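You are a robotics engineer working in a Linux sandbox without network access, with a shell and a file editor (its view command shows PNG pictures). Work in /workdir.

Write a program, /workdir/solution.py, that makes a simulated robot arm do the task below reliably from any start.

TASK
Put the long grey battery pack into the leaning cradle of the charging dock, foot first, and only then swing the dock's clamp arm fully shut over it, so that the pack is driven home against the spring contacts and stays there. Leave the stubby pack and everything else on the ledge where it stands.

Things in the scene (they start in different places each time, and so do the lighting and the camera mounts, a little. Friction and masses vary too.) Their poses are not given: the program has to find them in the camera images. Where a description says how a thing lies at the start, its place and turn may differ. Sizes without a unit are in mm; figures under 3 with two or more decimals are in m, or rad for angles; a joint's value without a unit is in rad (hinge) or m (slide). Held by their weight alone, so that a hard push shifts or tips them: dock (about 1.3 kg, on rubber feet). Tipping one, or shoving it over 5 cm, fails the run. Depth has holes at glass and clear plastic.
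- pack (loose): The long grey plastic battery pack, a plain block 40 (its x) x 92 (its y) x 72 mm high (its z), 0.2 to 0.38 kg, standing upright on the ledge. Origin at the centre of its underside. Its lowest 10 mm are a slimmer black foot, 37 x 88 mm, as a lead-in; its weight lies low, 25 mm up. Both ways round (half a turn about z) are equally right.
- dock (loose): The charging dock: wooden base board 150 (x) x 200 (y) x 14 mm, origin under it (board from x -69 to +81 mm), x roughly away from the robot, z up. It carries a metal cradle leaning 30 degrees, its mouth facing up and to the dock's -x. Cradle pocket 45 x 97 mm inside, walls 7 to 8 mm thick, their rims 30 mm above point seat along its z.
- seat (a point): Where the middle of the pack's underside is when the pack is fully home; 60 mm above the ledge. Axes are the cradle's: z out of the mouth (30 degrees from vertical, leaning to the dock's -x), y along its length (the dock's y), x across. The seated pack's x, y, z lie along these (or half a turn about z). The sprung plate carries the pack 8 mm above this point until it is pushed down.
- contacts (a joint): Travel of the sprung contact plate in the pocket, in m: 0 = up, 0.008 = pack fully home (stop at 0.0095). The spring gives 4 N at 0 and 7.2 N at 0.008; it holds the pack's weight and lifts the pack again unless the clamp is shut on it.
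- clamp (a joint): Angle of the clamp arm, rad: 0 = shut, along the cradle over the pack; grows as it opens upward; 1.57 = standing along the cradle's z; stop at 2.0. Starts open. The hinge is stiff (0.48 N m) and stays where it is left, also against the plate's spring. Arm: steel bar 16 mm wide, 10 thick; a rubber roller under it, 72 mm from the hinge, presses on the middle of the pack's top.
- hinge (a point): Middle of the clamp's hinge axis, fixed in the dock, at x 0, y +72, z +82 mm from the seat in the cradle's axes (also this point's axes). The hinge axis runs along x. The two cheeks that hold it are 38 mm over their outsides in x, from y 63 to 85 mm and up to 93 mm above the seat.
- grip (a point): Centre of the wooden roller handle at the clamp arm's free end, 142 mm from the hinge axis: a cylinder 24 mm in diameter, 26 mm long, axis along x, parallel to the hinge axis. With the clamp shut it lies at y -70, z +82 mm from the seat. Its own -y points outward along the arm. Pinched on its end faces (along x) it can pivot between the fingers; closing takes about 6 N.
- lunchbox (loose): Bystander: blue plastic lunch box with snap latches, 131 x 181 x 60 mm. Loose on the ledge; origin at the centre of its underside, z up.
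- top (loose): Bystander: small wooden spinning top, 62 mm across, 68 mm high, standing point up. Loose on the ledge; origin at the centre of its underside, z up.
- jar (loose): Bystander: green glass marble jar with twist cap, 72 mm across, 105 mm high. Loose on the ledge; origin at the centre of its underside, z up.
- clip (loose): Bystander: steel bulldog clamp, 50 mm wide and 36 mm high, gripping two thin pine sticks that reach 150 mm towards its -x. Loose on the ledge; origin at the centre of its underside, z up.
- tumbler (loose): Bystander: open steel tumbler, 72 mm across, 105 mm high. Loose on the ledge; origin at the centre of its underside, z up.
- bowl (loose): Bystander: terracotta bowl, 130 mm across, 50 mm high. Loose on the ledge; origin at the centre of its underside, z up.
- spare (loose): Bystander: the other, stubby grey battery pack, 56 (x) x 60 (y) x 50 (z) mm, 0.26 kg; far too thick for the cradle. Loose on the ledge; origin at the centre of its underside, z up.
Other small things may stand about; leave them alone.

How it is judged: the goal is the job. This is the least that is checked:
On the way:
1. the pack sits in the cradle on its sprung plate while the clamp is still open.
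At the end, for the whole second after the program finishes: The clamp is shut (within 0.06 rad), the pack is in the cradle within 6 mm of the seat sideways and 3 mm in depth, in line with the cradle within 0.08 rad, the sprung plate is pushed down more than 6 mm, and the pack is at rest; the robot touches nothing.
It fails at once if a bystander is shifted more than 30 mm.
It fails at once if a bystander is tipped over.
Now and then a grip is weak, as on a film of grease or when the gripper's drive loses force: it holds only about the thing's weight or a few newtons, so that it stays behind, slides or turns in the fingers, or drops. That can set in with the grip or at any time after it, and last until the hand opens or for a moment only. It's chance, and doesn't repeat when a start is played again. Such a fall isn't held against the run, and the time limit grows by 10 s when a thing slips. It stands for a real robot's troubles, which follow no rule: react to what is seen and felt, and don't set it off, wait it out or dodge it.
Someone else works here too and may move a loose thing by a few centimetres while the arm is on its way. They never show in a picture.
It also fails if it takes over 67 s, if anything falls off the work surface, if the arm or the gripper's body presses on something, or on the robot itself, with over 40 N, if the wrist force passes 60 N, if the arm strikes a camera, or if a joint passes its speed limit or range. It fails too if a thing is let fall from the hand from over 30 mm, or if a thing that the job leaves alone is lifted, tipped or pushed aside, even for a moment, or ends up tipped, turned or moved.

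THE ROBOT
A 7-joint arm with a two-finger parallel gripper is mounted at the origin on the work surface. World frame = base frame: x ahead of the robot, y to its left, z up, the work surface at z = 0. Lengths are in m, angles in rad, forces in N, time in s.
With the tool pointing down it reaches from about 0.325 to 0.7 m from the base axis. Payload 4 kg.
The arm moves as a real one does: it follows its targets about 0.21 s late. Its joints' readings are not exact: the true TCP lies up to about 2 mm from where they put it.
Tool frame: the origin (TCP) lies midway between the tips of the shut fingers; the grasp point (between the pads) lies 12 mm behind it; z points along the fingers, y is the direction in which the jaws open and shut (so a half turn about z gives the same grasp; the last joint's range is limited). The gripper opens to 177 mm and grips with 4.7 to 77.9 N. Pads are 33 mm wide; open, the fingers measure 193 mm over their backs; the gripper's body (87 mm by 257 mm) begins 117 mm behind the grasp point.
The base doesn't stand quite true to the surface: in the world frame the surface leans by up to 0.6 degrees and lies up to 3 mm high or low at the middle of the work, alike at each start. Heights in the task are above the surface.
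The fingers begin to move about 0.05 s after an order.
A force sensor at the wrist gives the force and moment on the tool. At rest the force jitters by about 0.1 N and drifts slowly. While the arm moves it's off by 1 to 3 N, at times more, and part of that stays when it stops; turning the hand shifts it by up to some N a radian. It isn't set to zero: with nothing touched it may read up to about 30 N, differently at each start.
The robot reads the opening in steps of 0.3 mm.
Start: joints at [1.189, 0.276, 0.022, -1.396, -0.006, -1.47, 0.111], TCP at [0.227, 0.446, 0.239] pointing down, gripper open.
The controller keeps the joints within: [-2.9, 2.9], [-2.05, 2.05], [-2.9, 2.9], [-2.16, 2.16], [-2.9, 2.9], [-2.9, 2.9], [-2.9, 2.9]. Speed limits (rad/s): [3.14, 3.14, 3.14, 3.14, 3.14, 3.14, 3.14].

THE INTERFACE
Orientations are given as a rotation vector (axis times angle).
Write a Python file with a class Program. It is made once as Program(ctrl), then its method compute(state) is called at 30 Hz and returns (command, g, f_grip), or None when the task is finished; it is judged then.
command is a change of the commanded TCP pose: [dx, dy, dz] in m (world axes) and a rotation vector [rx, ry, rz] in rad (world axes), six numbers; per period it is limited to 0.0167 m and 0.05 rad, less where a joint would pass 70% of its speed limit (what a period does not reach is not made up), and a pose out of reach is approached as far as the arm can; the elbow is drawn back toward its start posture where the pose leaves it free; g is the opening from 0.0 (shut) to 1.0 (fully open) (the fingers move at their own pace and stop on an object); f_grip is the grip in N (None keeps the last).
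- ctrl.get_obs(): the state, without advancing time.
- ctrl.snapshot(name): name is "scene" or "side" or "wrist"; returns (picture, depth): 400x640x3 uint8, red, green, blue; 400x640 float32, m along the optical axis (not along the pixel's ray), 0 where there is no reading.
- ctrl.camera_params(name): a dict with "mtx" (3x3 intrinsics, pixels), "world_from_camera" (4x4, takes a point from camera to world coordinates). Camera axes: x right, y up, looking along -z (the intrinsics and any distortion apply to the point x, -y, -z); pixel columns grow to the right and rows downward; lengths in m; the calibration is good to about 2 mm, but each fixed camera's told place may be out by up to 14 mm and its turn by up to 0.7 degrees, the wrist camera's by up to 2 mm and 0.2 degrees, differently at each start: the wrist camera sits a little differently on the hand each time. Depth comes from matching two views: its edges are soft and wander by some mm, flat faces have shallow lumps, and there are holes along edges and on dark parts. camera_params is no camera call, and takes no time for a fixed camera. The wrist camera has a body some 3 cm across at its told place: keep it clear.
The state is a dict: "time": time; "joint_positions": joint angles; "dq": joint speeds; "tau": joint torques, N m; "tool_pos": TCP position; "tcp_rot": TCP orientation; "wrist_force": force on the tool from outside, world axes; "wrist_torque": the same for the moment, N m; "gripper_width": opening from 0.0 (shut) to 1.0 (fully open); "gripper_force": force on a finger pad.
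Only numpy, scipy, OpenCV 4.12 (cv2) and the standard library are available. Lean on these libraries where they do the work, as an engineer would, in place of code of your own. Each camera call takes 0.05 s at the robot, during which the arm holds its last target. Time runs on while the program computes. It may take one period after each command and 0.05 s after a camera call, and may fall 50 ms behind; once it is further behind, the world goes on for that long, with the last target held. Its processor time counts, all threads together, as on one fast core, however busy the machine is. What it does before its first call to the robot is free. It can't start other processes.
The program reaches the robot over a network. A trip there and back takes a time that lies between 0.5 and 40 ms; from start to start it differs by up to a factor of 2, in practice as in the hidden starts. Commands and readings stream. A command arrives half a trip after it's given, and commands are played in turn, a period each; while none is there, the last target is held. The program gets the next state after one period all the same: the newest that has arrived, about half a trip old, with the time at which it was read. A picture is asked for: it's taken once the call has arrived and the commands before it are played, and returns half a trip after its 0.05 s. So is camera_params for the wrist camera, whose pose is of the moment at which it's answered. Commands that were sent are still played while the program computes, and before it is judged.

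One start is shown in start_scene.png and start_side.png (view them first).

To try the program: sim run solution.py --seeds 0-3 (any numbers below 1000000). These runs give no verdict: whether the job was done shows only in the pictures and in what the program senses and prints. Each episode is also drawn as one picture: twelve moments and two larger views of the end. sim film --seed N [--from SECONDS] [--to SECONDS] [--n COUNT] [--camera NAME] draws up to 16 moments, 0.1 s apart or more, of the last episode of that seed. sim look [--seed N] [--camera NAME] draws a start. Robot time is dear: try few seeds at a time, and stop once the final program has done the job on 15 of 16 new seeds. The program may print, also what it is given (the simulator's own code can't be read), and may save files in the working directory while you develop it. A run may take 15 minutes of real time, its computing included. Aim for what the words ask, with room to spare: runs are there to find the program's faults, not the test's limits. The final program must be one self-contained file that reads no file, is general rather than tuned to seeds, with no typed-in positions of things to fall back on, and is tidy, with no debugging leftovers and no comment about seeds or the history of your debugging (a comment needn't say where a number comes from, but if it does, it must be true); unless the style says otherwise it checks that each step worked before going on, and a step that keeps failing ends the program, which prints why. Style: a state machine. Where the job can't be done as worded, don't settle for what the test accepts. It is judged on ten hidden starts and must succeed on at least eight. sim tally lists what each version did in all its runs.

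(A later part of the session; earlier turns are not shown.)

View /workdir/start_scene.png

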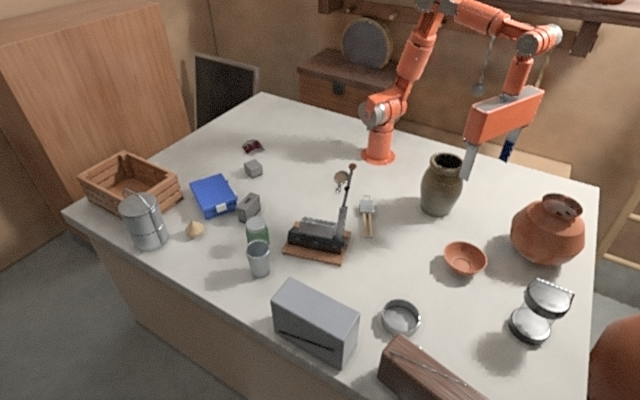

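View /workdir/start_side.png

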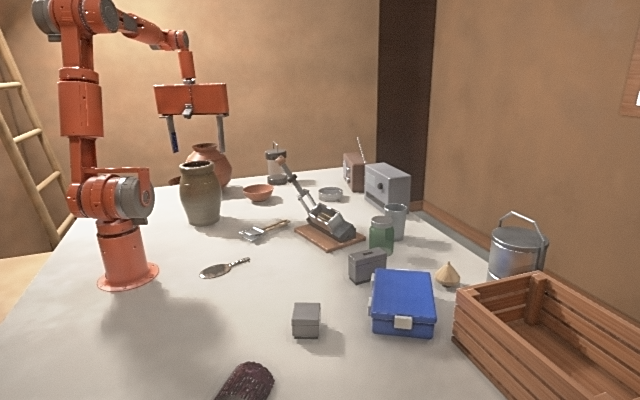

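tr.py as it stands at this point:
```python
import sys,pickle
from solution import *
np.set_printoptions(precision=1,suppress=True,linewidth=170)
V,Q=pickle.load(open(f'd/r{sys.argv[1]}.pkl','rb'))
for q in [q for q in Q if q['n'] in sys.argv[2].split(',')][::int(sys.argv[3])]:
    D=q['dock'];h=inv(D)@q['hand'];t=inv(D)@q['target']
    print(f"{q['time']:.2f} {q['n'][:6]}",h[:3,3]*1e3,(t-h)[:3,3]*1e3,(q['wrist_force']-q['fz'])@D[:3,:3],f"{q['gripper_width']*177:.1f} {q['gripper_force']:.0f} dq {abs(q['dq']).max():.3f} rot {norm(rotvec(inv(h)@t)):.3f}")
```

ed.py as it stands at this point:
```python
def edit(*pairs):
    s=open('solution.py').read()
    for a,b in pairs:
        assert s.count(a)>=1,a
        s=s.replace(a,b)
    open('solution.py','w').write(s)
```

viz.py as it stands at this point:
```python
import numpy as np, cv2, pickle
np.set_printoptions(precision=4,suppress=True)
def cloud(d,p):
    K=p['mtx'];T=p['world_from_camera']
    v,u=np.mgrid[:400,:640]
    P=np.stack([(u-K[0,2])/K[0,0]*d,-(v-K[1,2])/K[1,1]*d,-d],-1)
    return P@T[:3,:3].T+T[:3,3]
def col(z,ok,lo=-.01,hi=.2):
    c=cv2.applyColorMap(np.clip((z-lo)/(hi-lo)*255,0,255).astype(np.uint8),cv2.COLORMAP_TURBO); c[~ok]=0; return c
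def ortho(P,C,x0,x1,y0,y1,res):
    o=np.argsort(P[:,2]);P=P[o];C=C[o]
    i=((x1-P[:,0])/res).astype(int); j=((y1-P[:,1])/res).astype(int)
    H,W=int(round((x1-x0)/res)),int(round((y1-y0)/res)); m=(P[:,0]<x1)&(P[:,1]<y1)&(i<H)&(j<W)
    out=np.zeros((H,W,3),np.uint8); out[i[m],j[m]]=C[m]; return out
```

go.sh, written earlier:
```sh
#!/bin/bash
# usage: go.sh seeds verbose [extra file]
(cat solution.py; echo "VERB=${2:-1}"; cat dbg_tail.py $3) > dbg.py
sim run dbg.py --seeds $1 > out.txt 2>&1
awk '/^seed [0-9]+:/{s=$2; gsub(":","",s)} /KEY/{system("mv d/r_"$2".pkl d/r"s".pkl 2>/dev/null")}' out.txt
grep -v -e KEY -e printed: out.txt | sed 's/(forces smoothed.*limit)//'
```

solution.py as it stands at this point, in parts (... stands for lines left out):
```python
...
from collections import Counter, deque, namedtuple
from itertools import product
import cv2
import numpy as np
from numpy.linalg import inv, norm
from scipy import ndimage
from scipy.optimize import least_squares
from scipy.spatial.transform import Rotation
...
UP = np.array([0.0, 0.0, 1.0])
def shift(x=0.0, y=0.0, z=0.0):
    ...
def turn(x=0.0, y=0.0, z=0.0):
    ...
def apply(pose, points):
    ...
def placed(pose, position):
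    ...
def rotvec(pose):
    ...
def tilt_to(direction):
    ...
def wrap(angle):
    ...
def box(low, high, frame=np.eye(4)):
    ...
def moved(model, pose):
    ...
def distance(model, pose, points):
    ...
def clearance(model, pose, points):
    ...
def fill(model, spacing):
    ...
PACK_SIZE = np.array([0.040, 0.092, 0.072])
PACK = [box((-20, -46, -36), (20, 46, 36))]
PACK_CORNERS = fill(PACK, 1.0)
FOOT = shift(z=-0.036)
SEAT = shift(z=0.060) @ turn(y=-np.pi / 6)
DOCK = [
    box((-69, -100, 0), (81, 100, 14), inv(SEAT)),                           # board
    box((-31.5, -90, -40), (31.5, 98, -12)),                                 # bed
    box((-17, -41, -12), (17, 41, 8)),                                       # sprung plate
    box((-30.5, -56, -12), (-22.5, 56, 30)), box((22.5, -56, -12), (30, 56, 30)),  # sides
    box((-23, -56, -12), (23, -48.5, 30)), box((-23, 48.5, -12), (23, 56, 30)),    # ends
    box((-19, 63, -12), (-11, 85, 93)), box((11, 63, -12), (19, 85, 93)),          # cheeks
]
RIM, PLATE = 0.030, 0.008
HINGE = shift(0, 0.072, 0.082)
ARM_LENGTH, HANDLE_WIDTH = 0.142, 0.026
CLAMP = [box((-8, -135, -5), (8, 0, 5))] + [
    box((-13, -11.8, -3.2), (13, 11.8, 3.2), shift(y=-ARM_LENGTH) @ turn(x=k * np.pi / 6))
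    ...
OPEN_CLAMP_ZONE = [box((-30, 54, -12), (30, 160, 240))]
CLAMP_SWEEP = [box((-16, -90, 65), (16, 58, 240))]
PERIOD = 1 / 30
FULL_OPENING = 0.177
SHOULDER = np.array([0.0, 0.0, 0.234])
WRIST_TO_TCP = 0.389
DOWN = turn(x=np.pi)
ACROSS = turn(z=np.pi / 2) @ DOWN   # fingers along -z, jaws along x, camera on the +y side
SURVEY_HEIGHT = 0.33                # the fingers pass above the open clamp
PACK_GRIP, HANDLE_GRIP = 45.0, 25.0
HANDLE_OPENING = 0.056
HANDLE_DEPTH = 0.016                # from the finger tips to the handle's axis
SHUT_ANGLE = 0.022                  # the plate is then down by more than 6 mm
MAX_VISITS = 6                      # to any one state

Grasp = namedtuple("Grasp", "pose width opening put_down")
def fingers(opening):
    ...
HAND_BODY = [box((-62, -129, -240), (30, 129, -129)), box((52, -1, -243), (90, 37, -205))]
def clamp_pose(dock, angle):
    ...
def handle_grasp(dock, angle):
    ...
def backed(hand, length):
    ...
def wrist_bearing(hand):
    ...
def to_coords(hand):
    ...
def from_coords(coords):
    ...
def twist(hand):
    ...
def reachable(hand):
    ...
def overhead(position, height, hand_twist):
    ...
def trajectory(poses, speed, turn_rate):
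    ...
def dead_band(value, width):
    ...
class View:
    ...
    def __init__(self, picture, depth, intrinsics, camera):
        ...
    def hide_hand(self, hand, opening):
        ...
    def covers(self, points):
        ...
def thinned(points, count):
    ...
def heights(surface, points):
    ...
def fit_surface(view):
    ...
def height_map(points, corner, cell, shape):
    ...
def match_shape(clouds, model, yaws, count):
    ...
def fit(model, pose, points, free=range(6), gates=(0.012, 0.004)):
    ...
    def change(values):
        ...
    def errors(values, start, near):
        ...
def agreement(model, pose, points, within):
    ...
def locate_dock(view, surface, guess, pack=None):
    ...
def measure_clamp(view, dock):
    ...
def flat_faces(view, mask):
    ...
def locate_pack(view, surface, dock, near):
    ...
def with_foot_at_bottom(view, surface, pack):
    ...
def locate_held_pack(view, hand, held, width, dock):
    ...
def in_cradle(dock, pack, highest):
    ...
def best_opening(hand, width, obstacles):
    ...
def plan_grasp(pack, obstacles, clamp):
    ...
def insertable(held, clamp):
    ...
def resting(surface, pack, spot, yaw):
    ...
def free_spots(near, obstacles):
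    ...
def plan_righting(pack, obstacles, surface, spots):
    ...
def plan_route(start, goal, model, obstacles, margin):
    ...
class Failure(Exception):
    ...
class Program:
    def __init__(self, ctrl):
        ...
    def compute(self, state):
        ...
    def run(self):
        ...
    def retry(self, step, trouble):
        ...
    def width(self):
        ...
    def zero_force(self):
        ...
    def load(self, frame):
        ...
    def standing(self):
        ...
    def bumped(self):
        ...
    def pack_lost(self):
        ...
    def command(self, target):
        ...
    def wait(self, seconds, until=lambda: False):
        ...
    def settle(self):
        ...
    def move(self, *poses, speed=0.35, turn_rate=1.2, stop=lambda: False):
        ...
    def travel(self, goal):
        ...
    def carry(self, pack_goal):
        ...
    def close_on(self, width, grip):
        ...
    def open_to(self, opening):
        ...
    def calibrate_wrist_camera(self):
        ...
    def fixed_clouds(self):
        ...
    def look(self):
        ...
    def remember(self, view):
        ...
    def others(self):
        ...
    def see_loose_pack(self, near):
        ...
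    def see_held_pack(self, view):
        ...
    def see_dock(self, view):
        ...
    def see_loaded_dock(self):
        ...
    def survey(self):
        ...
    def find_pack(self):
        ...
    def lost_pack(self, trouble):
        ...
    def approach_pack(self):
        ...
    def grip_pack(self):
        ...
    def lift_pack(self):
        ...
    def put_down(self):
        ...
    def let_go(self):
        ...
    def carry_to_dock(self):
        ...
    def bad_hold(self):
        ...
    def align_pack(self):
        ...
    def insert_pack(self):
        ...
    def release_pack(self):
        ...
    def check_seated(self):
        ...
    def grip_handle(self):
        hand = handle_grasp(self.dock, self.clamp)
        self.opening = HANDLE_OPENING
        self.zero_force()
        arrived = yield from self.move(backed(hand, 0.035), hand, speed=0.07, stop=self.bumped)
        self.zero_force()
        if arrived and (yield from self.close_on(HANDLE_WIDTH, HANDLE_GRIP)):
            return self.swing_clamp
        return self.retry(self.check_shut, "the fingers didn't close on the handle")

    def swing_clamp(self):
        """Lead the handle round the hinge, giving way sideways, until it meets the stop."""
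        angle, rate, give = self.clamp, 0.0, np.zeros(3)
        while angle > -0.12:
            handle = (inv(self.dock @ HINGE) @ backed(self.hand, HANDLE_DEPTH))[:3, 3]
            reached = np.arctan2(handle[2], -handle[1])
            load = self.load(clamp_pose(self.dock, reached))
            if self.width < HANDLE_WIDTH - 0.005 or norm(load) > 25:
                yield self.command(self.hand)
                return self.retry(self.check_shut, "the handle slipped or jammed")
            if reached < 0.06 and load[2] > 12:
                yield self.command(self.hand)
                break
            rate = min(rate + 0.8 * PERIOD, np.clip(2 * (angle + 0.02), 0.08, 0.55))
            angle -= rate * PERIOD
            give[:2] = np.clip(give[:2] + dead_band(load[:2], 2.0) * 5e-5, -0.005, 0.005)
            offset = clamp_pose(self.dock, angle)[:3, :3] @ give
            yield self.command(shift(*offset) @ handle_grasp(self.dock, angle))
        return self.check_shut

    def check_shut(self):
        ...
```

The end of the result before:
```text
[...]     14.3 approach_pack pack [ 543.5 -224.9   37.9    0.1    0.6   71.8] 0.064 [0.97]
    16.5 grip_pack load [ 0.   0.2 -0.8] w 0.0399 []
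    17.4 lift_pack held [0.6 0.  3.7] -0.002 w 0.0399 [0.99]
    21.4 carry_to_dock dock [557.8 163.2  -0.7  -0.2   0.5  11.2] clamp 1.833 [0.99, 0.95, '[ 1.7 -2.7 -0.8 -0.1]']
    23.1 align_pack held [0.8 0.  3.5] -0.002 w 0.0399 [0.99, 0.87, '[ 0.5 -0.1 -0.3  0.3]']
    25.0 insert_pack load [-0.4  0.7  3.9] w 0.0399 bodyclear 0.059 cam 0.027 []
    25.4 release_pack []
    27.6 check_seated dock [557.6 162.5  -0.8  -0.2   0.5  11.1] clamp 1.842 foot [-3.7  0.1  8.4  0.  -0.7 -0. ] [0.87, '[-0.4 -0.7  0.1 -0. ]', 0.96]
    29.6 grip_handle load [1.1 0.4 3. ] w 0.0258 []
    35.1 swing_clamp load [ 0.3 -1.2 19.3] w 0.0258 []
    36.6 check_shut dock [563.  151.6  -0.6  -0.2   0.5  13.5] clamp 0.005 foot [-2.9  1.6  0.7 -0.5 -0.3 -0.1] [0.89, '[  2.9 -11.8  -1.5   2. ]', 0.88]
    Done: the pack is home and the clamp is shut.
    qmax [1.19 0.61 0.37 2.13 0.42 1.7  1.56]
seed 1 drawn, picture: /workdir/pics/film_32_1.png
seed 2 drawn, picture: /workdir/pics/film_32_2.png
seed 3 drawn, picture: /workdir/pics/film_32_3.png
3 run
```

```bash
cd /workdir; python3 tr.py 1 swing_clamp 4; sim film --seed 1 --from 22.3 --to 26 --n 12 --camera scene
```

View /workdir/pics/film_32_2.png

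```text
22.34 swing_ [ -0.2 114.4 200.6] [0.2 1.3 0.6] [1.8 0.4 1.5] 25.8 25 dq 0.018 rot 0.002
22.48 swing_ [ -0.2 114.4 200.6] [ 0.2 -0.4  1.1] [1.4 0.4 1.4] 25.8 25 dq 0.021 rot 0.002
22.61 swing_ [ -0.2 114.4 200.6] [ 0.3 -4.1  2.1] [ 2.9 -0.  -1. ] 25.8 25 dq 0.034 rot 0.001
22.74 swing_ [ -0.3 114.4 200.6] [ 0.5 -9.7  3.6] [3.  1.1 0.5] 25.8 25 dq 0.059 rot 0.002
22.88 swing_ [ -1.2 113.2 201.4] [  1.6 -16.1   4.3] [-0.5  1.1 -5.3] 25.8 25 dq 0.134 rot 0.007
23.01 swing_ [ -2.2 109.3 203.2] [  2.5 -22.    3.5] [-3.3  3.9 -2.7] 25.8 25 dq 0.067 rot 0.018
23.14 swing_ [ -1.8 102.5 205.8] [  1.7 -25.6   1.6] [-4.3  6.2  0. ] 25.8 25 dq 0.217 rot 0.017
23.27 swing_ [ -1.1  92.3 207.3] [  0.8 -25.7   0.1] [-2.1  6.3  0.2] 25.8 25 dq 0.216 rot 0.016
23.41 swing_ [ -0.9  82.8 208. ] [  0.6 -26.5  -1.4] [-1.9  6.7  1.1] 25.8 25 dq 0.211 rot 0.017
23.54 swing_ [ -1.3  72.4 207.7] [  1.  -26.5  -2.6] [-2.5  6.9  0.8] 25.8 25 dq 0.221 rot 0.018
23.68 swing_ [ -1.4  62.2 207.1] [  0.9 -26.5  -4. ] [-3.4  6.6  5.7] 25.8 25 dq 0.218 rot 0.018
23.81 swing_ [ -0.   52.  206.6] [ -0.7 -26.5  -5.6] [-3.   5.5 11.2] 25.8 25 dq 0.227 rot 0.018
23.94 swing_ [  0.7  40.7 205.8] [ -1.7 -25.8  -6.7] [-2.6  5.  15.4] 25.8 25 dq 0.232 rot 0.017
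24.07 swing_ [  1.1  28.9 204.2] [ -2.1 -24.6  -7.7] [-2.5  4.  15.2] 25.8 25 dq 0.238 rot 0.016
24.21 swing_ [  1.4  18.  202. ] [ -2.4 -23.1 -10.8] [-0.9  3.7  9.3] 25.8 25 dq 0.241 rot 0.015
24.34 swing_ [  1.8   7.8 199.1] [ -2.8 -21.8 -13.9] [-0.8  1.5  9.9] 25.8 25 dq 0.234 rot 0.016
24.48 swing_ [  2.2  -3.7 194.7] [ -3.3 -18.8 -16.1] [-1.1  0.4 12.8] 25.8 25 dq 0.225 rot 0.014
24.61 swing_ [  2.6 -15.  189.2] [ -3.7 -15.5 -17.8] [-0.8 -0.9 14.2] 25.8 25 dq 0.216 rot 0.013
24.74 swing_ [  3.  -26.4 182.4] [ -4.  -11.6 -18.8] [ 0.5 -0.5 10.4] 25.8 25 dq 0.208 rot 0.011
24.88 swing_ [  3.3 -36.3 175.1] [ -4.4  -8.5 -19.8] [ 0.6 -1.2 10.7] 25.8 25 dq 0.193 rot 0.011
25.01 swing_ [  3.6 -45.3 167.3] [ -4.7  -5.7 -20.9] [ 1.9 -2.2  9.2] 26.1 25 dq 0.178 rot 0.012
25.14 swing_ [  3.9 -53.4 159.1] [ -4.9  -3.2 -21.9] [ 3.  -1.7  8.9] 26.1 25 dq 0.166 rot 0.013
25.27 swing_ [  4.2 -60.7 150.3] [ -5.   -0.8 -22.7] [ 3.  -1.7  8.1] 26.1 25 dq 0.150 rot 0.014
25.41 swing_ [  4.4 -67.2 141.1] [ -5.2   1.5 -23.5] [ 3.1 -2.5  7.8] 26.1 25 dq 0.135 rot 0.016
25.54 swing_ [  4.6 -72.8 131.5] [ -5.1   3.7 -24.1] [ 3.3 -3.7  7. ] 25.8 25 dq 0.140 rot 0.018
25.68 swing_ [  4.8 -77.6 121.4] [ -4.9   6.  -24.1] [ 4.6 -4.7  7. ] 25.8 25 dq 0.152 rot 0.019
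25.81 swing_ [  5.  -81.5 111. ] [ -4.6   8.4 -21.9] [ 4.3 -4.3  7. ] 25.8 25 dq 0.143 rot 0.020
25.94 swing_ [  5.2 -84.3 101.7] [ -4.1  10.3 -18.9] [ 4.9 -5.4  6.7] 25.8 25 dq 0.123 rot 0.020
26.07 swing_ [  5.3 -86.1  94. ] [ -3.7  11.6 -15.9] [ 5.2 -5.7  5.7] 25.8 25 dq 0.100 rot 0.020
26.21 swing_ [  5.3 -87.2  88. ] [ -3.2  12.4 -13.5] [ 5.  -5.5  5.2] 25.8 25 dq 0.077 rot 0.019
26.34 swing_ [  5.3 -87.8  83.4] [ -2.7  12.9 -11.7] [ 4.6 -5.3  5.4] 25.8 25 dq 0.065 rot 0.019
26.48 swing_ [  5.4 -88.2  79.9] [ -2.3  13.2 -10.2] [ 4.  -5.2  5.1] 25.8 25 dq 0.049 rot 0.018
26.61 swing_ [  5.4 -88.4  77.1] [-2.  13.4 -9.1] [ 3.3 -5.6  4.9] 25.8 25 dq 0.035 rot 0.018
26.74 swing_ [  5.4 -88.6  74.9] [-1.7 13.6 -8.5] [ 3.2 -6.   5.4] 25.8 25 dq 0.029 rot 0.018
26.88 swing_ [  5.4 -88.7  73.1] [-1.5 13.7 -8.3] [ 2.8 -5.6  5.7] 25.8 25 dq 0.025 rot 0.018
27.01 swing_ [  5.4 -88.7  71.5] [-1.4 13.8 -8.2] [ 2.7 -5.6  6.1] 25.8 25 dq 0.025 rot 0.018
27.14 swing_ [  5.4 -88.8  70. ] [-1.3 13.9 -8.2] [ 2.4 -5.9  6. ] 25.8 25 dq 0.023 rot 0.018
27.27 swing_ [  5.4 -88.8  68.4] [-1.2 14.  -8.2] [ 2.6 -5.8  6. ] 25.8 25 dq 0.023 rot 0.018
27.41 swing_ [  5.5 -88.8  66.8] [-1.2 14.  -8.2] [ 2.2 -5.7  6.5] 25.8 25 dq 0.021 rot 0.017
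27.54 swing_ [  5.4 -88.9  65.2] [-1.1 14.1 -8.2] [ 2.5 -6.1  6.3] 25.8 25 dq 0.024 rot 0.017
27.68 swing_ [  5.5 -88.8  63.7] [-1.1 14.2 -8.2] [ 2.1 -6.3  6.4] 25.8 25 dq 0.024 rot 0.018
27.81 swing_ [  5.5 -88.8  62.1] [-1.1 14.3 -8.2] [ 1.7 -5.9  7. ] 25.8 25 dq 0.026 rot 0.018
27.94 swing_ [  5.5 -88.7  60.6] [-1.1 14.4 -8.2] [ 2.1 -5.9  6.7] 25.8 25 dq 0.022 rot 0.018
28.07 swing_ [  5.5 -88.7  59. ] [-1.1 14.5 -8.2] [ 2.1 -6.2  6.5] 25.8 25 dq 0.026 rot 0.018
28.21 swing_ [  5.5 -88.6  57.4] [-1.1 14.5 -8.2] [ 2.1 -5.7  6.9] 25.8 25 dq 0.023 rot 0.018
picture: /workdir/pics/part_0_1.png
```

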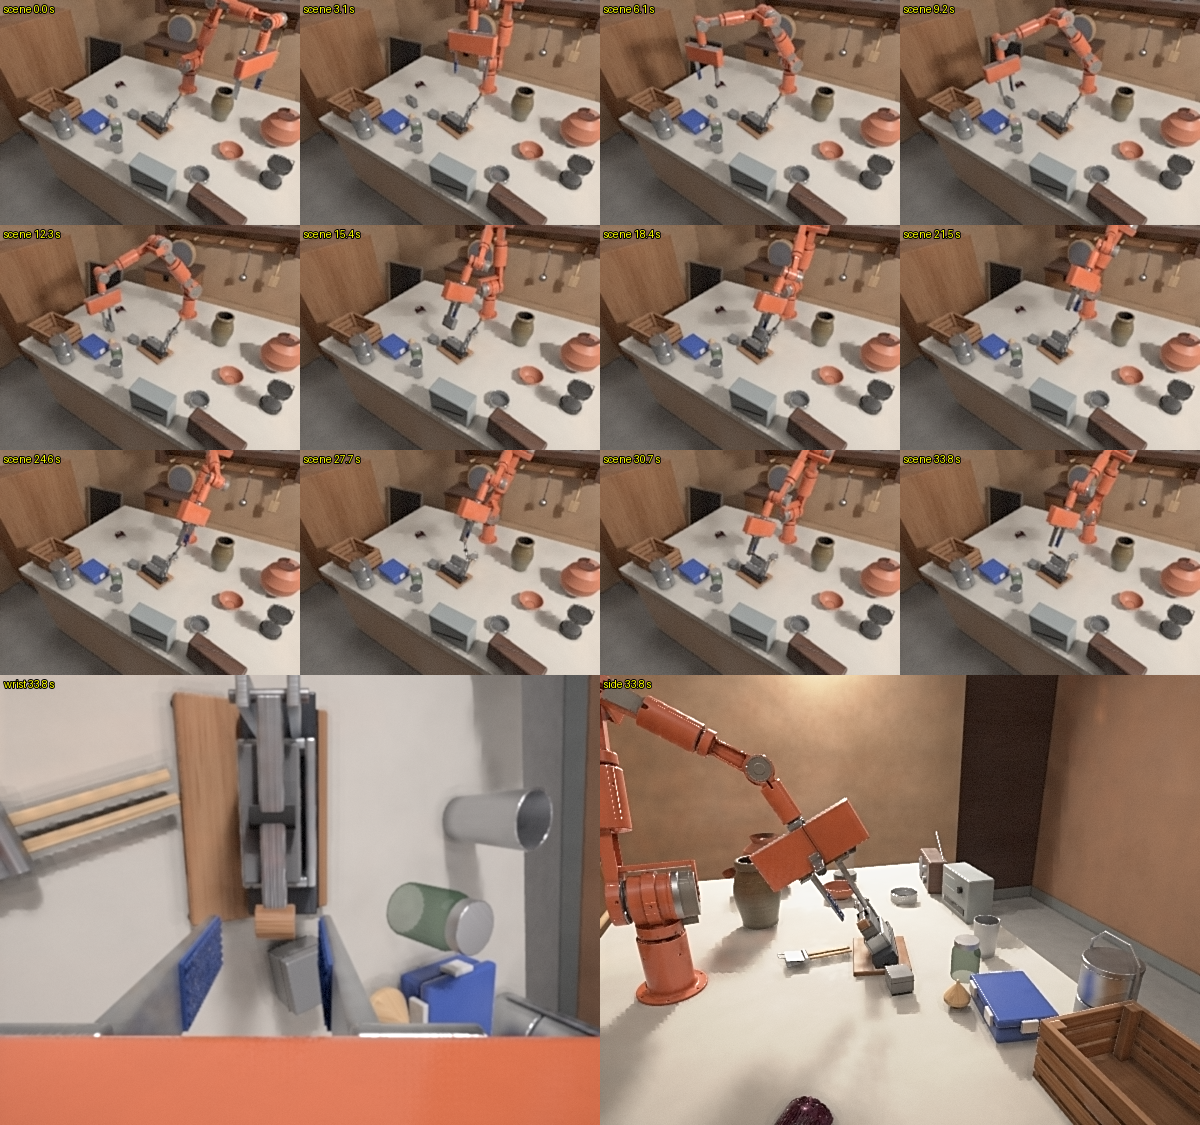

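```bash
cd /workdir; python3 - <<'E'
from ed import edit
edit(
("PACK_GRIP, HANDLE_GRIP = 45.0, 25.0","PACK_GRIP = 45.0\nLIGHT_PINCH, FIRM_PINCH = 8.0, 25.0"),
("self.close_on(HANDLE_WIDTH, HANDLE_GRIP)","self.close_on(HANDLE_WIDTH, LIGHT_PINCH)"),
("""until it meets the stop.\"\"\"
""","""until it meets the stop.

        While the arm stands high, the pull could drag or rock the dock. So the pinch is light
        there, which lets the handle pivot freely, and the hand leans on it a little.
        \"\"\"
"""),
("""            load = self.load(clamp_pose(self.dock, reached))
""","""            arm = clamp_pose(self.dock, reached)
            load = self.load(arm)
            wanted = UP @ arm[:3, :3] * np.interp(reached, (0.5, 1.0), (0.0, 3.0))
            self.grip = float(np.interp(reached, (0.3, 0.7), (FIRM_PINCH, LIGHT_PINCH)))
"""),
("give[:2] = np.clip(give[:2] + dead_band(load[:2], 2.0) * 5e-5, -0.005, 0.005)","give[:2] = np.clip(give + dead_band(load - wanted, 1.0) * 4e-5, -0.008, 0.008)[:2]"),
)
E
./go.sh 1,3 0; python3 tr.py 1 swing_clamp 5
```

```text
seed 1: ran (38.64 s, 0.97 s of it while the program computed)
  peaks : {'wrist_N': 18.9, 'joint_speed': 0.35}
    11.9 s: the pack slipped as it was lifted; going on with let_go.
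    25.4 insert_pack load [-0.6  0.2  2.5] w 0.0399 bodyclear 0.061 cam 0.032 []
    37.2 check_shut dock [680.5 231.3  -1.5  -0.3   0.5  17.7] clamp 0.002 foot [-3.2 -0.1  0.4 -0.1 -0.4  0.3] [0.88, '[ 0.4 -5.6 -0.6  1.4]', 0.9]
    Done: the pack is home and the clamp is shut.
    qmax [1.19 0.57 0.32 1.81 0.3  1.85 1.56]
seed 3: ran (31.27 s, 0.93 s of it while the program computed)
  peaks : {'wrist_N': 21.49, 'joint_speed': 0.35}; upsets: ['pack was moved 25 mm at 4.3 s']
    18.3 insert_pack load [0.2 0.5 3.7] w 0.0399 bodyclear 0.049 cam 0.024 []
    29.8 check_shut dock [558.6 159.7  -0.6  -0.2   0.5  12.6] clamp 0.005 foot [-3.5  1.   0.8 -0.3 -0.   0.5] [0.89, '[ 0.2 -2.1  0.2  1.2]', 0.88]
    Done: the pack is home and the clamp is shut.
    qmax [1.19 0.63 0.37 2.13 0.42 1.7  1.54]
seed 1 drawn, picture: /workdir/pics/film_34_1.png
seed 3 drawn, picture: /workdir/pics/film_34_3.png
2 run
29.97 swing_ [ -0.1 114.7 200.5] [0.1 1.4 0.5] [2.5 0.3 1.6] 25.8 8 dq 0.018 rot 0.002
30.13 swing_ [ -0.1 114.7 200.5] [ 0.1 -1.1  1.2] [ 2.2 -0.9  0.1] 25.8 8 dq 0.018 rot 0.002
30.30 swing_ [ -0.2 114.7 200.6] [ 0.3 -6.7  2.2] [ 3.9 -0.1 -0.9] 26.1 8 dq 0.046 rot 0.001
30.47 swing_ [ -0.8 114.  201. ] [  1.1 -14.7   3.4] [ 2.1  0.5 -1.7] 26.1 8 dq 0.117 rot 0.006
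30.63 swing_ [ -2.5 109.8 202.4] [  2.6 -22.3   2.8] [-2.8  2.6 -3. ] 25.8 8 dq 0.428 rot 0.018
30.80 swing_ [ -2.7  98.2 204.6] [  1.9 -23.5   1.2] [-4.1  4.   1.2] 26.1 8 dq 0.185 rot 0.016
30.97 swing_ [ -2.3  86.5 206.2] [  0.5 -24.6  -0.7] [-4.   5.   3.9] 26.1 8 dq 0.199 rot 0.016
31.13 swing_ [ -2.   73.8 207.2] [ -0.7 -24.7  -2.6] [-3.6  4.8  7.5] 26.1 8 dq 0.207 rot 0.016
31.30 swing_ [ -1.7  60.2 207. ] [ -1.6 -24.   -4.2] [-1.9  4.4  8. ] 26.1 8 dq 0.215 rot 0.015
31.47 swing_ [ -1.5  46.7 205.6] [ -2.2 -23.1  -6. ] [-0.7  3.9  7.1] 26.1 8 dq 0.224 rot 0.015
31.63 swing_ [ -1.2  33.5 203.1] [ -2.6 -22.1  -8.1] [0.8 3.1 4.6] 26.1 8 dq 0.226 rot 0.015
31.80 swing_ [ -0.9  20.8 199.6] [ -2.9 -20.8 -10.7] [1.9 3.4 4.1] 26.1 8 dq 0.211 rot 0.012
31.97 swing_ [ -0.6   6.4 193.8] [ -3.2 -17.5 -12. ] [2.9 2.4 5.8] 26.1 8 dq 0.222 rot 0.010
32.13 swing_ [ -0.3  -5.8 187.3] [ -3.4 -15.7 -13.4] [3.2 0.9 6. ] 26.1 8 dq 0.216 rot 0.009
32.30 swing_ [  0.  -17.1 179.8] [ -3.5 -14.1 -14.7] [3.9 0.8 6. ] 26.1 8 dq 0.209 rot 0.010
32.47 swing_ [  0.4 -27.8 171.3] [ -3.5 -12.2 -16. ] [3.7 1.6 4.5] 26.1 8 dq 0.199 rot 0.010
32.63 swing_ [  0.7 -37.7 161.9] [ -3.4 -10.  -17.2] [3.6 1.4 4. ] 26.1 8 dq 0.177 rot 0.010
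32.80 swing_ [  0.9 -46.5 151.7] [ -3.2  -8.  -18.2] [4.5 1.2 5.3] 26.1 10 dq 0.161 rot 0.010
32.97 swing_ [  1.2 -54.4 140.6] [ -2.7  -6.  -18.9] [ 4.3 -0.   6.5] 25.8 14 dq 0.138 rot 0.011
33.13 swing_ [  1.4 -61.3 128.9] [ -2.2  -4.  -19.4] [ 5.1 -0.9  5.7] 25.8 18 dq 0.131 rot 0.011
33.30 swing_ [  1.6 -66.8 116.8] [ -1.6  -2.2 -19.7] [ 5.7 -0.9  5.7] 25.8 22 dq 0.141 rot 0.011
33.47 swing_ [  1.7 -71.1 104.4] [ -1.    0.  -17.1] [ 4.7 -0.4  4.9] 25.8 25 dq 0.140 rot 0.010
33.63 swing_ [  1.9 -73.9  93.6] [ -0.6   1.9 -13.3] [ 4.5 -0.9  5.3] 25.8 25 dq 0.110 rot 0.009
33.80 swing_ [  1.9 -75.4  85.5] [  0.    3.  -10.2] [ 4.1 -0.6  4.5] 25.8 25 dq 0.084 rot 0.008
33.97 swing_ [  1.9 -76.2  79.6] [ 0.6  3.5 -7.9] [ 4.  -1.1  4.4] 25.8 25 dq 0.061 rot 0.007
34.13 swing_ [  1.9 -76.6  75.3] [ 1.2  3.8 -6.1] [ 3.5 -0.8  4.6] 25.8 25 dq 0.046 rot 0.006
34.30 swing_ [  1.9 -76.8  72.2] [ 1.6  4.  -4.9] [ 2.7 -0.7  5. ] 25.8 25 dq 0.031 rot 0.006
34.47 swing_ [  2.  -76.9  70. ] [ 1.8  4.1 -4.6] [ 2.2 -0.8  5.8] 25.8 25 dq 0.027 rot 0.006
34.63 swing_ [  2.  -77.   67.9] [ 2.1  4.2 -4.5] [ 2.2 -0.5  6.7] 25.8 25 dq 0.022 rot 0.006
34.80 swing_ [  2.  -77.   65.9] [ 2.3  4.3 -4.5] [ 1.8 -1.   6.2] 25.8 25 dq 0.025 rot 0.006
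34.97 swing_ [  2. -77.  64.] [ 2.4  4.4 -4.5] [ 1.7 -0.8  6.5] 25.8 25 dq 0.023 rot 0.006
35.13 swing_ [  2.  -77.   62.1] [ 2.5  4.5 -4.5] [ 1.3 -0.7  6.4] 25.8 25 dq 0.022 rot 0.006
35.30 swing_ [  2.  -77.   60.1] [ 2.5  4.5 -4.5] [ 1.4 -0.4  6.8] 25.8 25 dq 0.024 rot 0.006
35.47 swing_ [  2.  -76.9  58.2] [ 2.6  4.6 -4.5] [ 1.1 -0.4  7.3] 25.8 25 dq 0.024 rot 0.006
35.63 swing_ [  2.  -76.8  56.3] [ 2.6  4.7 -4.5] [ 1.1 -0.9  6.8] 25.8 25 dq 0.024 rot 0.007
```

```bash
cd /workdir; python3 - <<'E'
from ed import edit
edit(
("angle, rate, give = self.clamp, 0.0, np.zeros(3)\n        while angle > -0.12:","angle, rate, give = self.clamp, 0.0, np.array([-0.001, 0.002, 0.0])\n        while angle > -0.19:"),
("(0.0, 3.0))","(0.0, 4.0))"),
("give[:2] = np.clip(give + dead_band(load - wanted, 1.0) * 4e-5, -0.008, 0.008)[:2]","excess = dead_band(load - wanted, 0.7)\n            give = np.clip(give + excess * (8e-5, 4e-5, 0), -0.008, 0.008)"),
("[:3, :3] @ give\n","[:3, :3] @ (give + excess * (4e-4, 1e-4, 0))\n"),
)
E
./go.sh 4-9 0; python3 tr.py 4 swing_clamp 6
```

```text
seed 4: ran (29.63 s, 0.95 s of it while the program computed)
  peaks : {'wrist_N': 23.79, 'joint_speed': 0.31}
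    16.5 insert_pack load [-0.5 -0.3  2. ] w 0.0399 bodyclear 0.064 cam 0.037 []
    28.2 check_shut dock [605.5 188.7  -0.3  -0.4   0.4 -12.8] clamp -0.003 foot [-3.8  1.4 -0.1 -0.4 -0.2 -0.1] [0.88, '[-1.3 -0.2 -0.5  1.2]', 0.89]
    Done: the pack is home and the clamp is shut.
    qmax [1.19 0.41 0.31 2.06 0.66 1.76 1.13]
seed 5: ran (29.55 s, 1.07 s of it while the program computed)
  peaks : {'wrist_N': 26.7, 'joint_speed': 0.44}
    16.3 insert_pack load [-0.5 -0.4  3.2] w 0.0399 bodyclear 0.063 cam 0.038 []
    28.1 check_shut dock [561.2  57.   -1.   -0.4   0.4  -6.1] clamp 0.003 foot [-3.6  1.8  0.5 -0.2 -0.1 -0.3] [0.87, '[-0.4 -0.3  0.6  1.1]', 0.88]
    Done: the pack is home and the clamp is shut.
    qmax [1.19 0.56 0.46 2.16 0.52 1.7  1.52]
seed 6: ran (41.42 s, 1.11 s of it while the program computed)
  peaks : {'wrist_N': 35.48, 'joint_speed': 0.65}
    16.7 insert_pack load [ 0.1 -0.5  3.6] w 0.0399 bodyclear 0.065 cam 0.040 []
    31.1 s: the pack isn't home (clamp at 0.218 rad); going on with check_seated.
    31.1 check_shut dock [485.6 151.5   1.1  -0.3   0.5  -2.6] clamp 0.218 foot [-2.7  1.2  8.4 -0.3 -0.4 -0.6] [0.88, '[ 1.5 -1.6 -0.9  1.1]', 0.87]
    40.0 check_shut dock [486.2 152.    1.4  -0.3   0.5  -2.4] clamp 0.006 foot [-3.8  1.   0.7 -0.2 -0.2 -0.2] [0.87, '[1.  0.9 0.3 0.1]', 0.88]
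    Done: the pack is home and the clamp is shut.
    qmax [2.54 0.41 1.72 2.16 0.76 1.68 1.28]
seed 7: ran (30.72 s, 0.98 s of it while the program computed)
  peaks : {'wrist_N': 20.8, 'joint_speed': 0.35}
    18.1 insert_pack load [-0.1 -0.2  3.6] w 0.0399 bodyclear 0.051 cam 0.020 []
    29.2 check_shut dock [618.4 186.2  -0.8  -0.5   0.5  -8.2] clamp 0.002 foot [-3.3  0.1  0.5 -0.1 -0.4  0.3] [0.87, '[-0.9 -0.2  0.1  0.5]', 0.9]
    Done: the pack is home and the clamp is shut.
    qmax [1.19 0.6  0.28 2.05 0.64 1.76 0.66]
seed 8: ran (29.74 s, 1.04 s of it while the program computed)
  peaks : {'wrist_N': 21.63, 'joint_speed': 0.34}; upsets: ['pack was moved 16 mm at 6.4 s']
    7.5 s: the pack or a neighbour has moved; going on with approach_pack.
    17.8 insert_pack load [-0.9  0.5  3.2] w 0.0399 bodyclear 0.044 cam 0.016 []
    28.3 check_shut dock [589.5 212.6  -1.1  -0.4   0.4  10.1] clamp 0.001 foot [-3.   0.7  0.4  0.  -0.3 -0.2] [0.87, '[-0.2  0.4  0.3 -0.4]', 0.87]
    Done: the pack is home and the clamp is shut.
    qmax [1.19 0.55 0.24 2.05 0.43 1.75 1.42]
seed 9: ran (37.31 s, 1.23 s of it while the program computed)
  peaks : {'wrist_N': 22.64, 'joint_speed': 0.29}; upsets: ['pack was moved 22 mm at 5.6 s']
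    6.5 s: the pack or a neighbour has moved; going on with approach_pack.
    11.9 s: the pack slipped as it was lifted; going on with let_go.
    24.2 insert_pack load [-0.3  0.2  3.6] w 0.0399 bodyclear 0.060 cam 0.031 []
    35.9 check_shut dock [555.9 123.5  -0.7  -0.3   0.3  10.4] clamp 0.003 foot [-2.9  1.6  0.7 -0.3 -0.2  0.3] [0.87, '[0.5 0.3 0.8 0.4]', 0.88]
    Done: the pack is home and the clamp is shut.
    qmax [1.19 0.63 0.42 2.15 0.41 1.69 1.67]
seed 4 drawn, picture: /workdir/pics/film_40_4.png
seed 5 drawn, picture: /workdir/pics/film_40_5.png
seed 6 drawn, picture: /workdir/pics/film_40_6.png
seed 7 drawn, picture: /workdir/pics/film_40_7.png
seed 8 drawn, picture: /workdir/pics/film_40_8.png
seed 9 drawn, picture: /workdir/pics/film_40_9.png
6 run
21.18 swing_ [ -1.1 116.1 200. ] [-0.2 -0.3 -1.3] [0.7 0.5 1.1] 25.8 8 dq 0.021 rot 0.002
21.38 swing_ [ -1.  116.2 200. ] [-1.5 -3.7 -0.5] [-1.2 -1.5  2.6] 25.8 8 dq 0.026 rot 0.001
21.57 swing_ [ -1.3 116.4 199.9] [ -0.3 -11.3   2.2] [3.3 0.2 4.9] 25.8 8 dq 0.080 rot 0.005
21.77 swing_ [ -4.  112.7 201.8] [  2.4 -19.8   2.1] [ 0.9  4.6 -0.4] 25.8 8 dq 0.165 rot 0.017
21.98 swing_ [ -4.3 100.5 204.8] [  2.3 -22.8   0.6] [1.2 4.9 3. ] 25.8 8 dq 0.151 rot 0.016
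22.18 swing_ [ -4.1  86.3 206.8] [  2.  -23.9  -1.6] [1.2 5.3 3. ] 25.8 8 dq 0.172 rot 0.017
22.38 swing_ [ -3.9  70.4 207.3] [  2.  -23.2  -4. ] [3.2 4.5 4.6] 25.8 8 dq 0.179 rot 0.014
22.57 swing_ [ -3.6  54.8 205.9] [  1.8 -22.6  -5.8] [3.2 3.6 5.6] 25.8 8 dq 0.175 rot 0.013
22.77 swing_ [ -3.3  39.2 202.8] [  1.8 -21.7  -7.4] [2.9 3.3 7.6] 26.1 8 dq 0.175 rot 0.011
22.98 swing_ [ -3.1  24.  198. ] [  1.9 -20.4  -9.3] [3.3 2.1 5.6] 26.1 8 dq 0.173 rot 0.010
23.18 swing_ [ -2.7   9.3 191.6] [  1.5 -18.8 -11. ] [3.  1.9 5.8] 26.1 8 dq 0.170 rot 0.009
23.38 swing_ [ -2.5  -4.5 183.5] [  1.5 -17.2 -12.5] [3.2 0.9 5.7] 26.1 8 dq 0.159 rot 0.009
23.57 swing_ [ -2.2 -17.4 174. ] [  1.6 -15.5 -13.8] [2.9 0.4 4.7] 26.1 8 dq 0.169 rot 0.008
23.77 swing_ [ -1.9 -28.9 163.4] [  2.1 -13.9 -15. ] [3.4 0.5 4.7] 25.8 8 dq 0.191 rot 0.007
23.98 swing_ [ -1.6 -38.4 152.6] [  1.6 -12.8 -17.3] [0.8 0.6 4.1] 26.1 9 dq 0.197 rot 0.007
24.18 swing_ [ -1.3 -48.4 138.7] [  1.8  -9.8 -17.4] [1.2 1.5 4.5] 25.8 14 dq 0.207 rot 0.004
24.38 swing_ [ -1.1 -56.3 124.2] [  1.7  -7.4 -17.4] [ 1.3 -0.   4.9] 25.8 19 dq 0.221 rot 0.003
24.57 swing_ [ -0.9 -62.2 109.5] [  1.4  -5.1 -16.8] [-0.3  0.1  4.9] 25.8 24 dq 0.223 rot 0.003
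24.77 swing_ [ -0.8 -66.1  95.6] [  1.5  -3.  -12.8] [ 1.6 -0.8  5. ] 25.8 25 dq 0.184 rot 0.003
24.98 swing_ [ -0.7 -68.   85.1] [ 1.3 -2.2 -8.9] [ 0.7 -2.1  4.7] 25.8 25 dq 0.125 rot 0.002
25.18 swing_ [ -0.7 -68.9  77.9] [ 1.4 -1.9 -6.2] [ 0.8 -1.3  4.5] 25.8 25 dq 0.083 rot 0.003
25.38 swing_ [ -0.6 -69.2  73.1] [ 1.3 -1.8 -4.3] [ 0.5 -1.4  5.2] 25.8 25 dq 0.053 rot 0.004
25.57 swing_ [ -0.6 -69.4  70. ] [ 1.2 -1.9 -3.4] [ 0.4 -1.5  5.4] 25.8 25 dq 0.040 rot 0.004
25.77 swing_ [ -0.6 -69.5  67.5] [ 1.2 -1.9 -3.3] [ 0.4 -1.3  6. ] 25.8 25 dq 0.031 rot 0.004
25.98 swing_ [ -0.6 -69.5  65.3] [ 1.2 -1.9 -3.3] [ 0.1 -1.2  6.5] 25.8 25 dq 0.033 rot 0.004
26.18 swing_ [ -0.5 -69.5  63. ] [ 1.2 -1.8 -3.3] [ 0.4 -1.2  6.6] 25.8 25 dq 0.032 rot 0.005
26.38 swing_ [ -0.5 -69.4  60.7] [ 1.2 -1.8 -3.3] [-0.4 -1.2  6.8] 25.8 25 dq 0.028 rot 0.005
26.57 swing_ [ -0.5 -69.4  58.4] [ 1.2 -1.8 -3.4] [ 0.4 -1.4  6.7] 25.8 25 dq 0.031 rot 0.005
```

```bash
cd /workdir; python3 tr.py 6 swing_clamp 5; python3 -c "
from viz import *
V,Q=pickle.load(open('d/r6.pkl','rb'))
for q in Q[330::20]: print(round(q['time'],1),q['n'],q['joint_positions'].round(2))
"
```

View /workdir/pics/film_40_6.png

```text
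22.50 swing_ [ -0.5 123.6 196.5] [-1.   0.1 -1. ] [ 0.3  0.6 -1.9] 25.8 8 dq 0.157 rot 0.002
22.67 swing_ [ -0.6 123.6 196.4] [-1.1 -2.3 -0.3] [0.6 0.7 1.9] 25.8 8 dq 0.148 rot 0.001
22.83 swing_ [ -0.7 123.6 196.5] [-0.8 -7.6  1.4] [ 2.1  3.1 -1.3] 25.8 8 dq 0.142 rot 0.005
23.00 swing_ [ -1.3 120.3 197.8] [ -0.2 -12.7   2.1] [ 1.8  5.  -0.6] 25.8 8 dq 0.131 rot 0.007
23.17 swing_ [ -1.2 113.4 200. ] [ -0.5 -17.1   2.6] [0.6 4.6 1.4] 25.8 8 dq 0.178 rot 0.008
23.33 swing_ [ -1.3 103.4 202.5] [ -0.4 -19.8   1.7] [1.3 5.3 2.1] 25.8 8 dq 0.215 rot 0.008
23.50 swing_ [ -1.3  91.6 204.5] [ -0.7 -20.6   0.1] [0.6 5.2 3. ] 25.8 8 dq 0.220 rot 0.008
23.67 swing_ [ -1.3  78.9 205.6] [ -0.6 -20.6  -1.5] [0.9 4.3 4.5] 25.8 8 dq 0.211 rot 0.008
23.83 swing_ [ -1.3  66.  205.4] [ -1.1 -20.4  -2.9] [0.2 4.3 5.4] 25.8 8 dq 0.196 rot 0.008
24.00 swing_ [ -1.4  52.7 204.2] [ -0.8 -19.5  -4.6] [1.6 4.1 4.5] 25.8 8 dq 0.186 rot 0.007
24.17 swing_ [ -1.4  40.6 202. ] [ -0.8 -19.4  -6.5] [2.4 2.8 5.6] 25.8 8 dq 0.162 rot 0.007
24.33 swing_ [ -1.5  27.3 198.3] [ -0.8 -17.8  -7.9] [2.6 2.4 4.9] 25.8 8 dq 0.149 rot 0.004
24.50 swing_ [ -1.4  13.4 193. ] [ -0.7 -15.   -8.9] [2.  1.7 5.7] 25.8 8 dq 0.139 rot 0.002
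24.67 swing_ [ -1.4  -0.7 185.9] [ -0.7 -11.4  -9. ] [1.1 2.7 4.3] 25.8 8 dq 0.125 rot 0.005
24.83 swing_ [ -1.4 -10.4 179.6] [ -0.8 -11.6 -10.8] [1.1 1.9 4. ] 25.8 8 dq 0.134 rot 0.003
25.00 swing_ [ -1.4 -20.6 171.7] [ -0.8 -10.4 -12. ] [1.8 0.1 4.3] 25.8 8 dq 0.288 rot 0.003
25.17 swing_ [ -1.2 -28.9 164.1] [ -0.9 -10.4 -14. ] [-0.3  1.5  6.5] 25.8 8 dq 0.837 rot 0.003
25.33 swing_ [ -1.1 -37.6 154.7] [ -2.9  -9.1 -15.1] [-4.1 -0.3  4.3] 25.8 8 dq 0.362 rot 0.011
25.50 swing_ [  1.9 -44.7 145.8] [ -8.6  -9.  -17. ] [-5.4 -2.9  6.8] 25.8 12 dq 0.280 rot 0.018
25.67 swing_ [  3.7 -50.9 136.1] [-12.8  -9.4 -18.6] [-6.1 -4.2  6.9] 25.8 15 dq 0.375 rot 0.026
25.83 swing_ [  5.2 -56.4 125.6] [-15.1  -8.9 -20.1] [-5.3 -3.8  6.3] 25.8 19 dq 0.428 rot 0.032
26.00 swing_ [  4.4 -61.7 113. ] [-14.1  -7.5 -19.2] [-5.  -3.7  6.4] 25.8 22 dq 0.770 rot 0.042
26.17 swing_ [ -0.9 -65.7 100.7] [ -8.8  -5.7 -15.7] [-4.6 -2.5  5.1] 25.8 25 dq 0.776 rot 0.054
26.33 swing_ [ -1.2 -68.1  91.8] [ -8.2  -4.6 -13.2] [-4.6 -1.4  4.7] 26.1 25 dq 0.524 rot 0.054
26.50 swing_ [ -1.1 -69.6  84.5] [ -8.5  -3.7 -10.4] [-4.8 -2.1  5.3] 25.8 25 dq 0.339 rot 0.054
26.67 swing_ [ -1.1 -70.5  79.2] [-8.6 -3.4 -8.3] [-5.2 -2.3  5.4] 25.8 25 dq 0.227 rot 0.053
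26.83 swing_ [ -1.1 -71.   75.4] [-8.7 -3.4 -6.8] [-5.3 -2.6  5.6] 25.8 25 dq 0.148 rot 0.053
27.00 swing_ [ -1.  -71.3  72.8] [-8.8 -3.5 -6.1] [-5.2 -2.5  5.6] 25.8 25 dq 0.120 rot 0.053
27.17 swing_ [ -1.  -71.5  70.7] [-8.6 -3.8 -5.9] [-4.7 -2.6  6.5] 25.8 25 dq 0.096 rot 0.053
27.33 swing_ [ -1.  -71.6  68.8] [-8.7 -4.1 -6. ] [-4.8 -2.9  6.5] 25.8 25 dq 0.090 rot 0.053
27.50 swing_ [ -1.  -71.8  66.8] [-8.7 -4.3 -6.1] [-5.2 -2.6  6.3] 25.8 25 dq 0.089 rot 0.052
27.67 swing_ [ -1.  -71.9  64.9] [-8.7 -4.4 -6.1] [-4.8 -2.3  6.7] 25.8 25 dq 0.087 rot 0.052
27.83 swing_ [ -1. -72.  63.] [-8.9 -4.5 -6.2] [-5.5 -2.4  7.3] 25.8 25 dq 0.085 rot 0.052
28.00 swing_ [ -1. -72.  61.] [-8.7 -4.6 -6.2] [-4.8 -2.4  6.9] 25.8 25 dq 0.081 rot 0.052
28.17 swing_ [ -1.  -72.1  59. ] [-8.7 -4.5 -6.2] [-4.9 -2.   7.6] 25.8 25 dq 0.078 rot 0.052
28.33 swing_ [ -1.  -72.1  57.1] [-8.6 -4.4 -6.2] [-4.7 -1.8 12.7] 25.8 25 dq 0.072 rot 0.052
36.92 swing_ [  0.7 -66.1  96.9] [-1.7  1.1 -1.8] [0.  0.4 1.5] 25.8 25 dq 0.113 rot 0.002
37.08 swing_ [  0.6 -66.3  95.9] [-1.2  0.5 -5. ] [1.6 0.3 6. ] 25.8 25 dq 0.142 rot 0.003
37.25 swing_ [  0.6 -67.   92.5] [-0.7 -0.  -8.7] [1.5 0.  5.7] 25.8 25 dq 0.274 rot 0.004
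37.42 swing_ [  0.7 -68.   86.8] [-1.   0.3 -9. ] [0.6 0.  5.2] 25.8 25 dq 0.353 rot 0.003
37.58 swing_ [  0.7 -68.7  80.7] [-1.   0.8 -7.2] [0.5 0.9 5.9] 25.8 25 dq 0.289 rot 0.003
37.75 swing_ [  0.7 -69.2  75.9] [-1.   1.2 -5.4] [0.5 0.2 6.2] 25.8 25 dq 0.208 rot 0.003
37.92 swing_ [  0.7 -69.5  72.3] [-1.1  1.3 -3.9] [0.  0.4 6.7] 25.8 25 dq 0.145 rot 0.003
38.08 swing_ [  0.7 -69.6  69.8] [-1.1  1.5 -3.2] [0.3 0.2 7.6] 25.8 25 dq 0.104 rot 0.003
38.25 swing_ [  0.8 -69.6  67.7] [-1.1  1.5 -3.1] [-0.1  0.5  7.4] 25.8 25 dq 0.090 rot 0.003
38.42 swing_ [  0.8 -69.7  65.8] [-1.1  1.6 -3. ] [-0.5 -0.  13.6] 25.8 25 dq 0.078 rot 0.003
12.1 carry_to_dock [ 1.17 -0.12 -0.63 -2.16 -0.47 -0.76 -0.62]
12.8 carry_to_dock [ 1.61 -0.15 -0.91 -2.16 -0.62 -0.81 -0.42]
13.4 align_pack [ 1.72 -0.11 -0.98 -2.16 -0.65 -0.8  -0.37]
14.1 align_pack [ 1.73  0.04 -0.97 -2.16 -0.56 -0.7  -0.35]
14.8 align_pack [ 1.63  0.19 -0.92 -2.15 -0.43 -0.55 -0.42]
15.6 insert_pack [ 1.6   0.23 -0.91 -2.15 -0.38 -0.51 -0.47]
16.2 insert_pack [ 1.54  0.28 -0.9  -2.15 -0.31 -0.45 -0.55]
16.9 release_pack [ 1.48  0.32 -0.86 -2.15 -0.27 -0.4  -0.58]
17.6 check_seated [ 1.7   0.24 -1.   -2.14 -0.34 -0.53 -0.49]
18.2 check_seated [ 2.54  0.35 -1.72 -1.96 -0.09 -0.92 -0.58]
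18.9 check_seated [ 2.17  0.36 -1.25 -1.75 -0.13 -1.02 -0.46]
19.6 check_seated [ 2.14  0.29 -1.15 -1.75 -0.23 -1.04 -0.38]
20.2 check_seated [ 2.16  0.2  -1.08 -1.74 -0.33 -1.13 -0.28]
21.0 grip_handle [ 2.06  0.15 -0.95 -1.76 -0.4  -1.13 -0.23]
21.7 grip_handle [ 1.87  0.17 -0.82 -1.83 -0.41 -1.01 -0.25]
22.4 grip_handle [ 1.77  0.14 -0.71 -1.85 -0.45 -1.01 -0.23]
23.0 swing_clamp [ 1.69  0.09 -0.62 -1.88 -0.49 -1.02 -0.2 ]
23.7 swing_clamp [ 1.66 -0.04 -0.56 -1.96 -0.57 -1.07 -0.17]
24.4 swing_clamp [ 1.64 -0.16 -0.56 -2.05 -0.64 -1.09 -0.16]
25.0 swing_clamp [ 1.66 -0.23 -0.64 -2.14 -0.7  -1.04 -0.17]
25.7 swing_clamp [ 1.83 -0.21 -0.9  -2.16 -0.73 -0.96 -0.2 ]
26.4 swing_clamp [ 1.73  0.09 -1.1  -2.16 -0.42 -0.64 -0.56]
27.0 swing_clamp [ 1.58  0.18 -1.04 -2.16 -0.28 -0.54 -0.71]
27.7 swing_clamp [ 1.52  0.21 -1.01 -2.16 -0.23 -0.51 -0.77]
28.4 swing_clamp [ 1.47  0.24 -0.98 -2.16 -0.19 -0.48 -0.82]
29.0 check_shut [ 1.4   0.24 -0.93 -2.1  -0.16 -0.54 -0.85]
29.7 check_shut [ 1.69  0.11 -1.08 -2.01 -0.29 -0.79 -0.7 ]
30.4 check_shut [ 1.79  0.06 -1.13 -2.04 -0.38 -0.8  -0.61]
31.0 check_shut [ 1.83 -0.04 -1.09 -2.09 -0.53 -0.83 -0.46]
31.8 check_seated [ 1.71 -0.27 -0.82 -2.15 -0.72 -0.99 -0.29]
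32.5 check_seated [ 1.7  -0.29 -0.79 -2.16 -0.75 -1.01 -0.27]
33.2 check_seated [ 1.7  -0.3  -0.79 -2.16 -0.75 -1.01 -0.27]
34.0 grip_handle [ 1.7  -0.29 -0.8  -2.16 -0.74 -1.   -0.28]
34.6 grip_handle [ 1.73 -0.1  -0.99 -2.16 -0.64 -0.78 -0.39]
35.3 grip_handle [ 1.73  0.01 -1.07 -2.16 -0.53 -0.67 -0.5 ]
36.0 grip_handle [ 1.92  0.28 -1.39 -2.16 -0.06 -0.52 -0.89]
36.6 grip_handle [ 1.92  0.29 -1.4  -2.16 -0.02 -0.51 -0.93]
37.3 swing_clamp [ 1.86  0.31 -1.37 -2.16  0.03 -0.49 -0.98]
38.0 swing_clamp [ 1.69  0.34 -1.25 -2.16  0.11 -0.43 -1.09]
38.6 check_shut [ 1.63  0.35 -1.21 -2.16  0.14 -0.41 -1.13]
39.3 check_shut [ 1.78  0.36 -1.35 -2.15  0.15 -0.47 -1.11]
40.0 check_shut [ 2.05  0.39 -1.59 -2.12  0.19 -0.59 -1.11]
```

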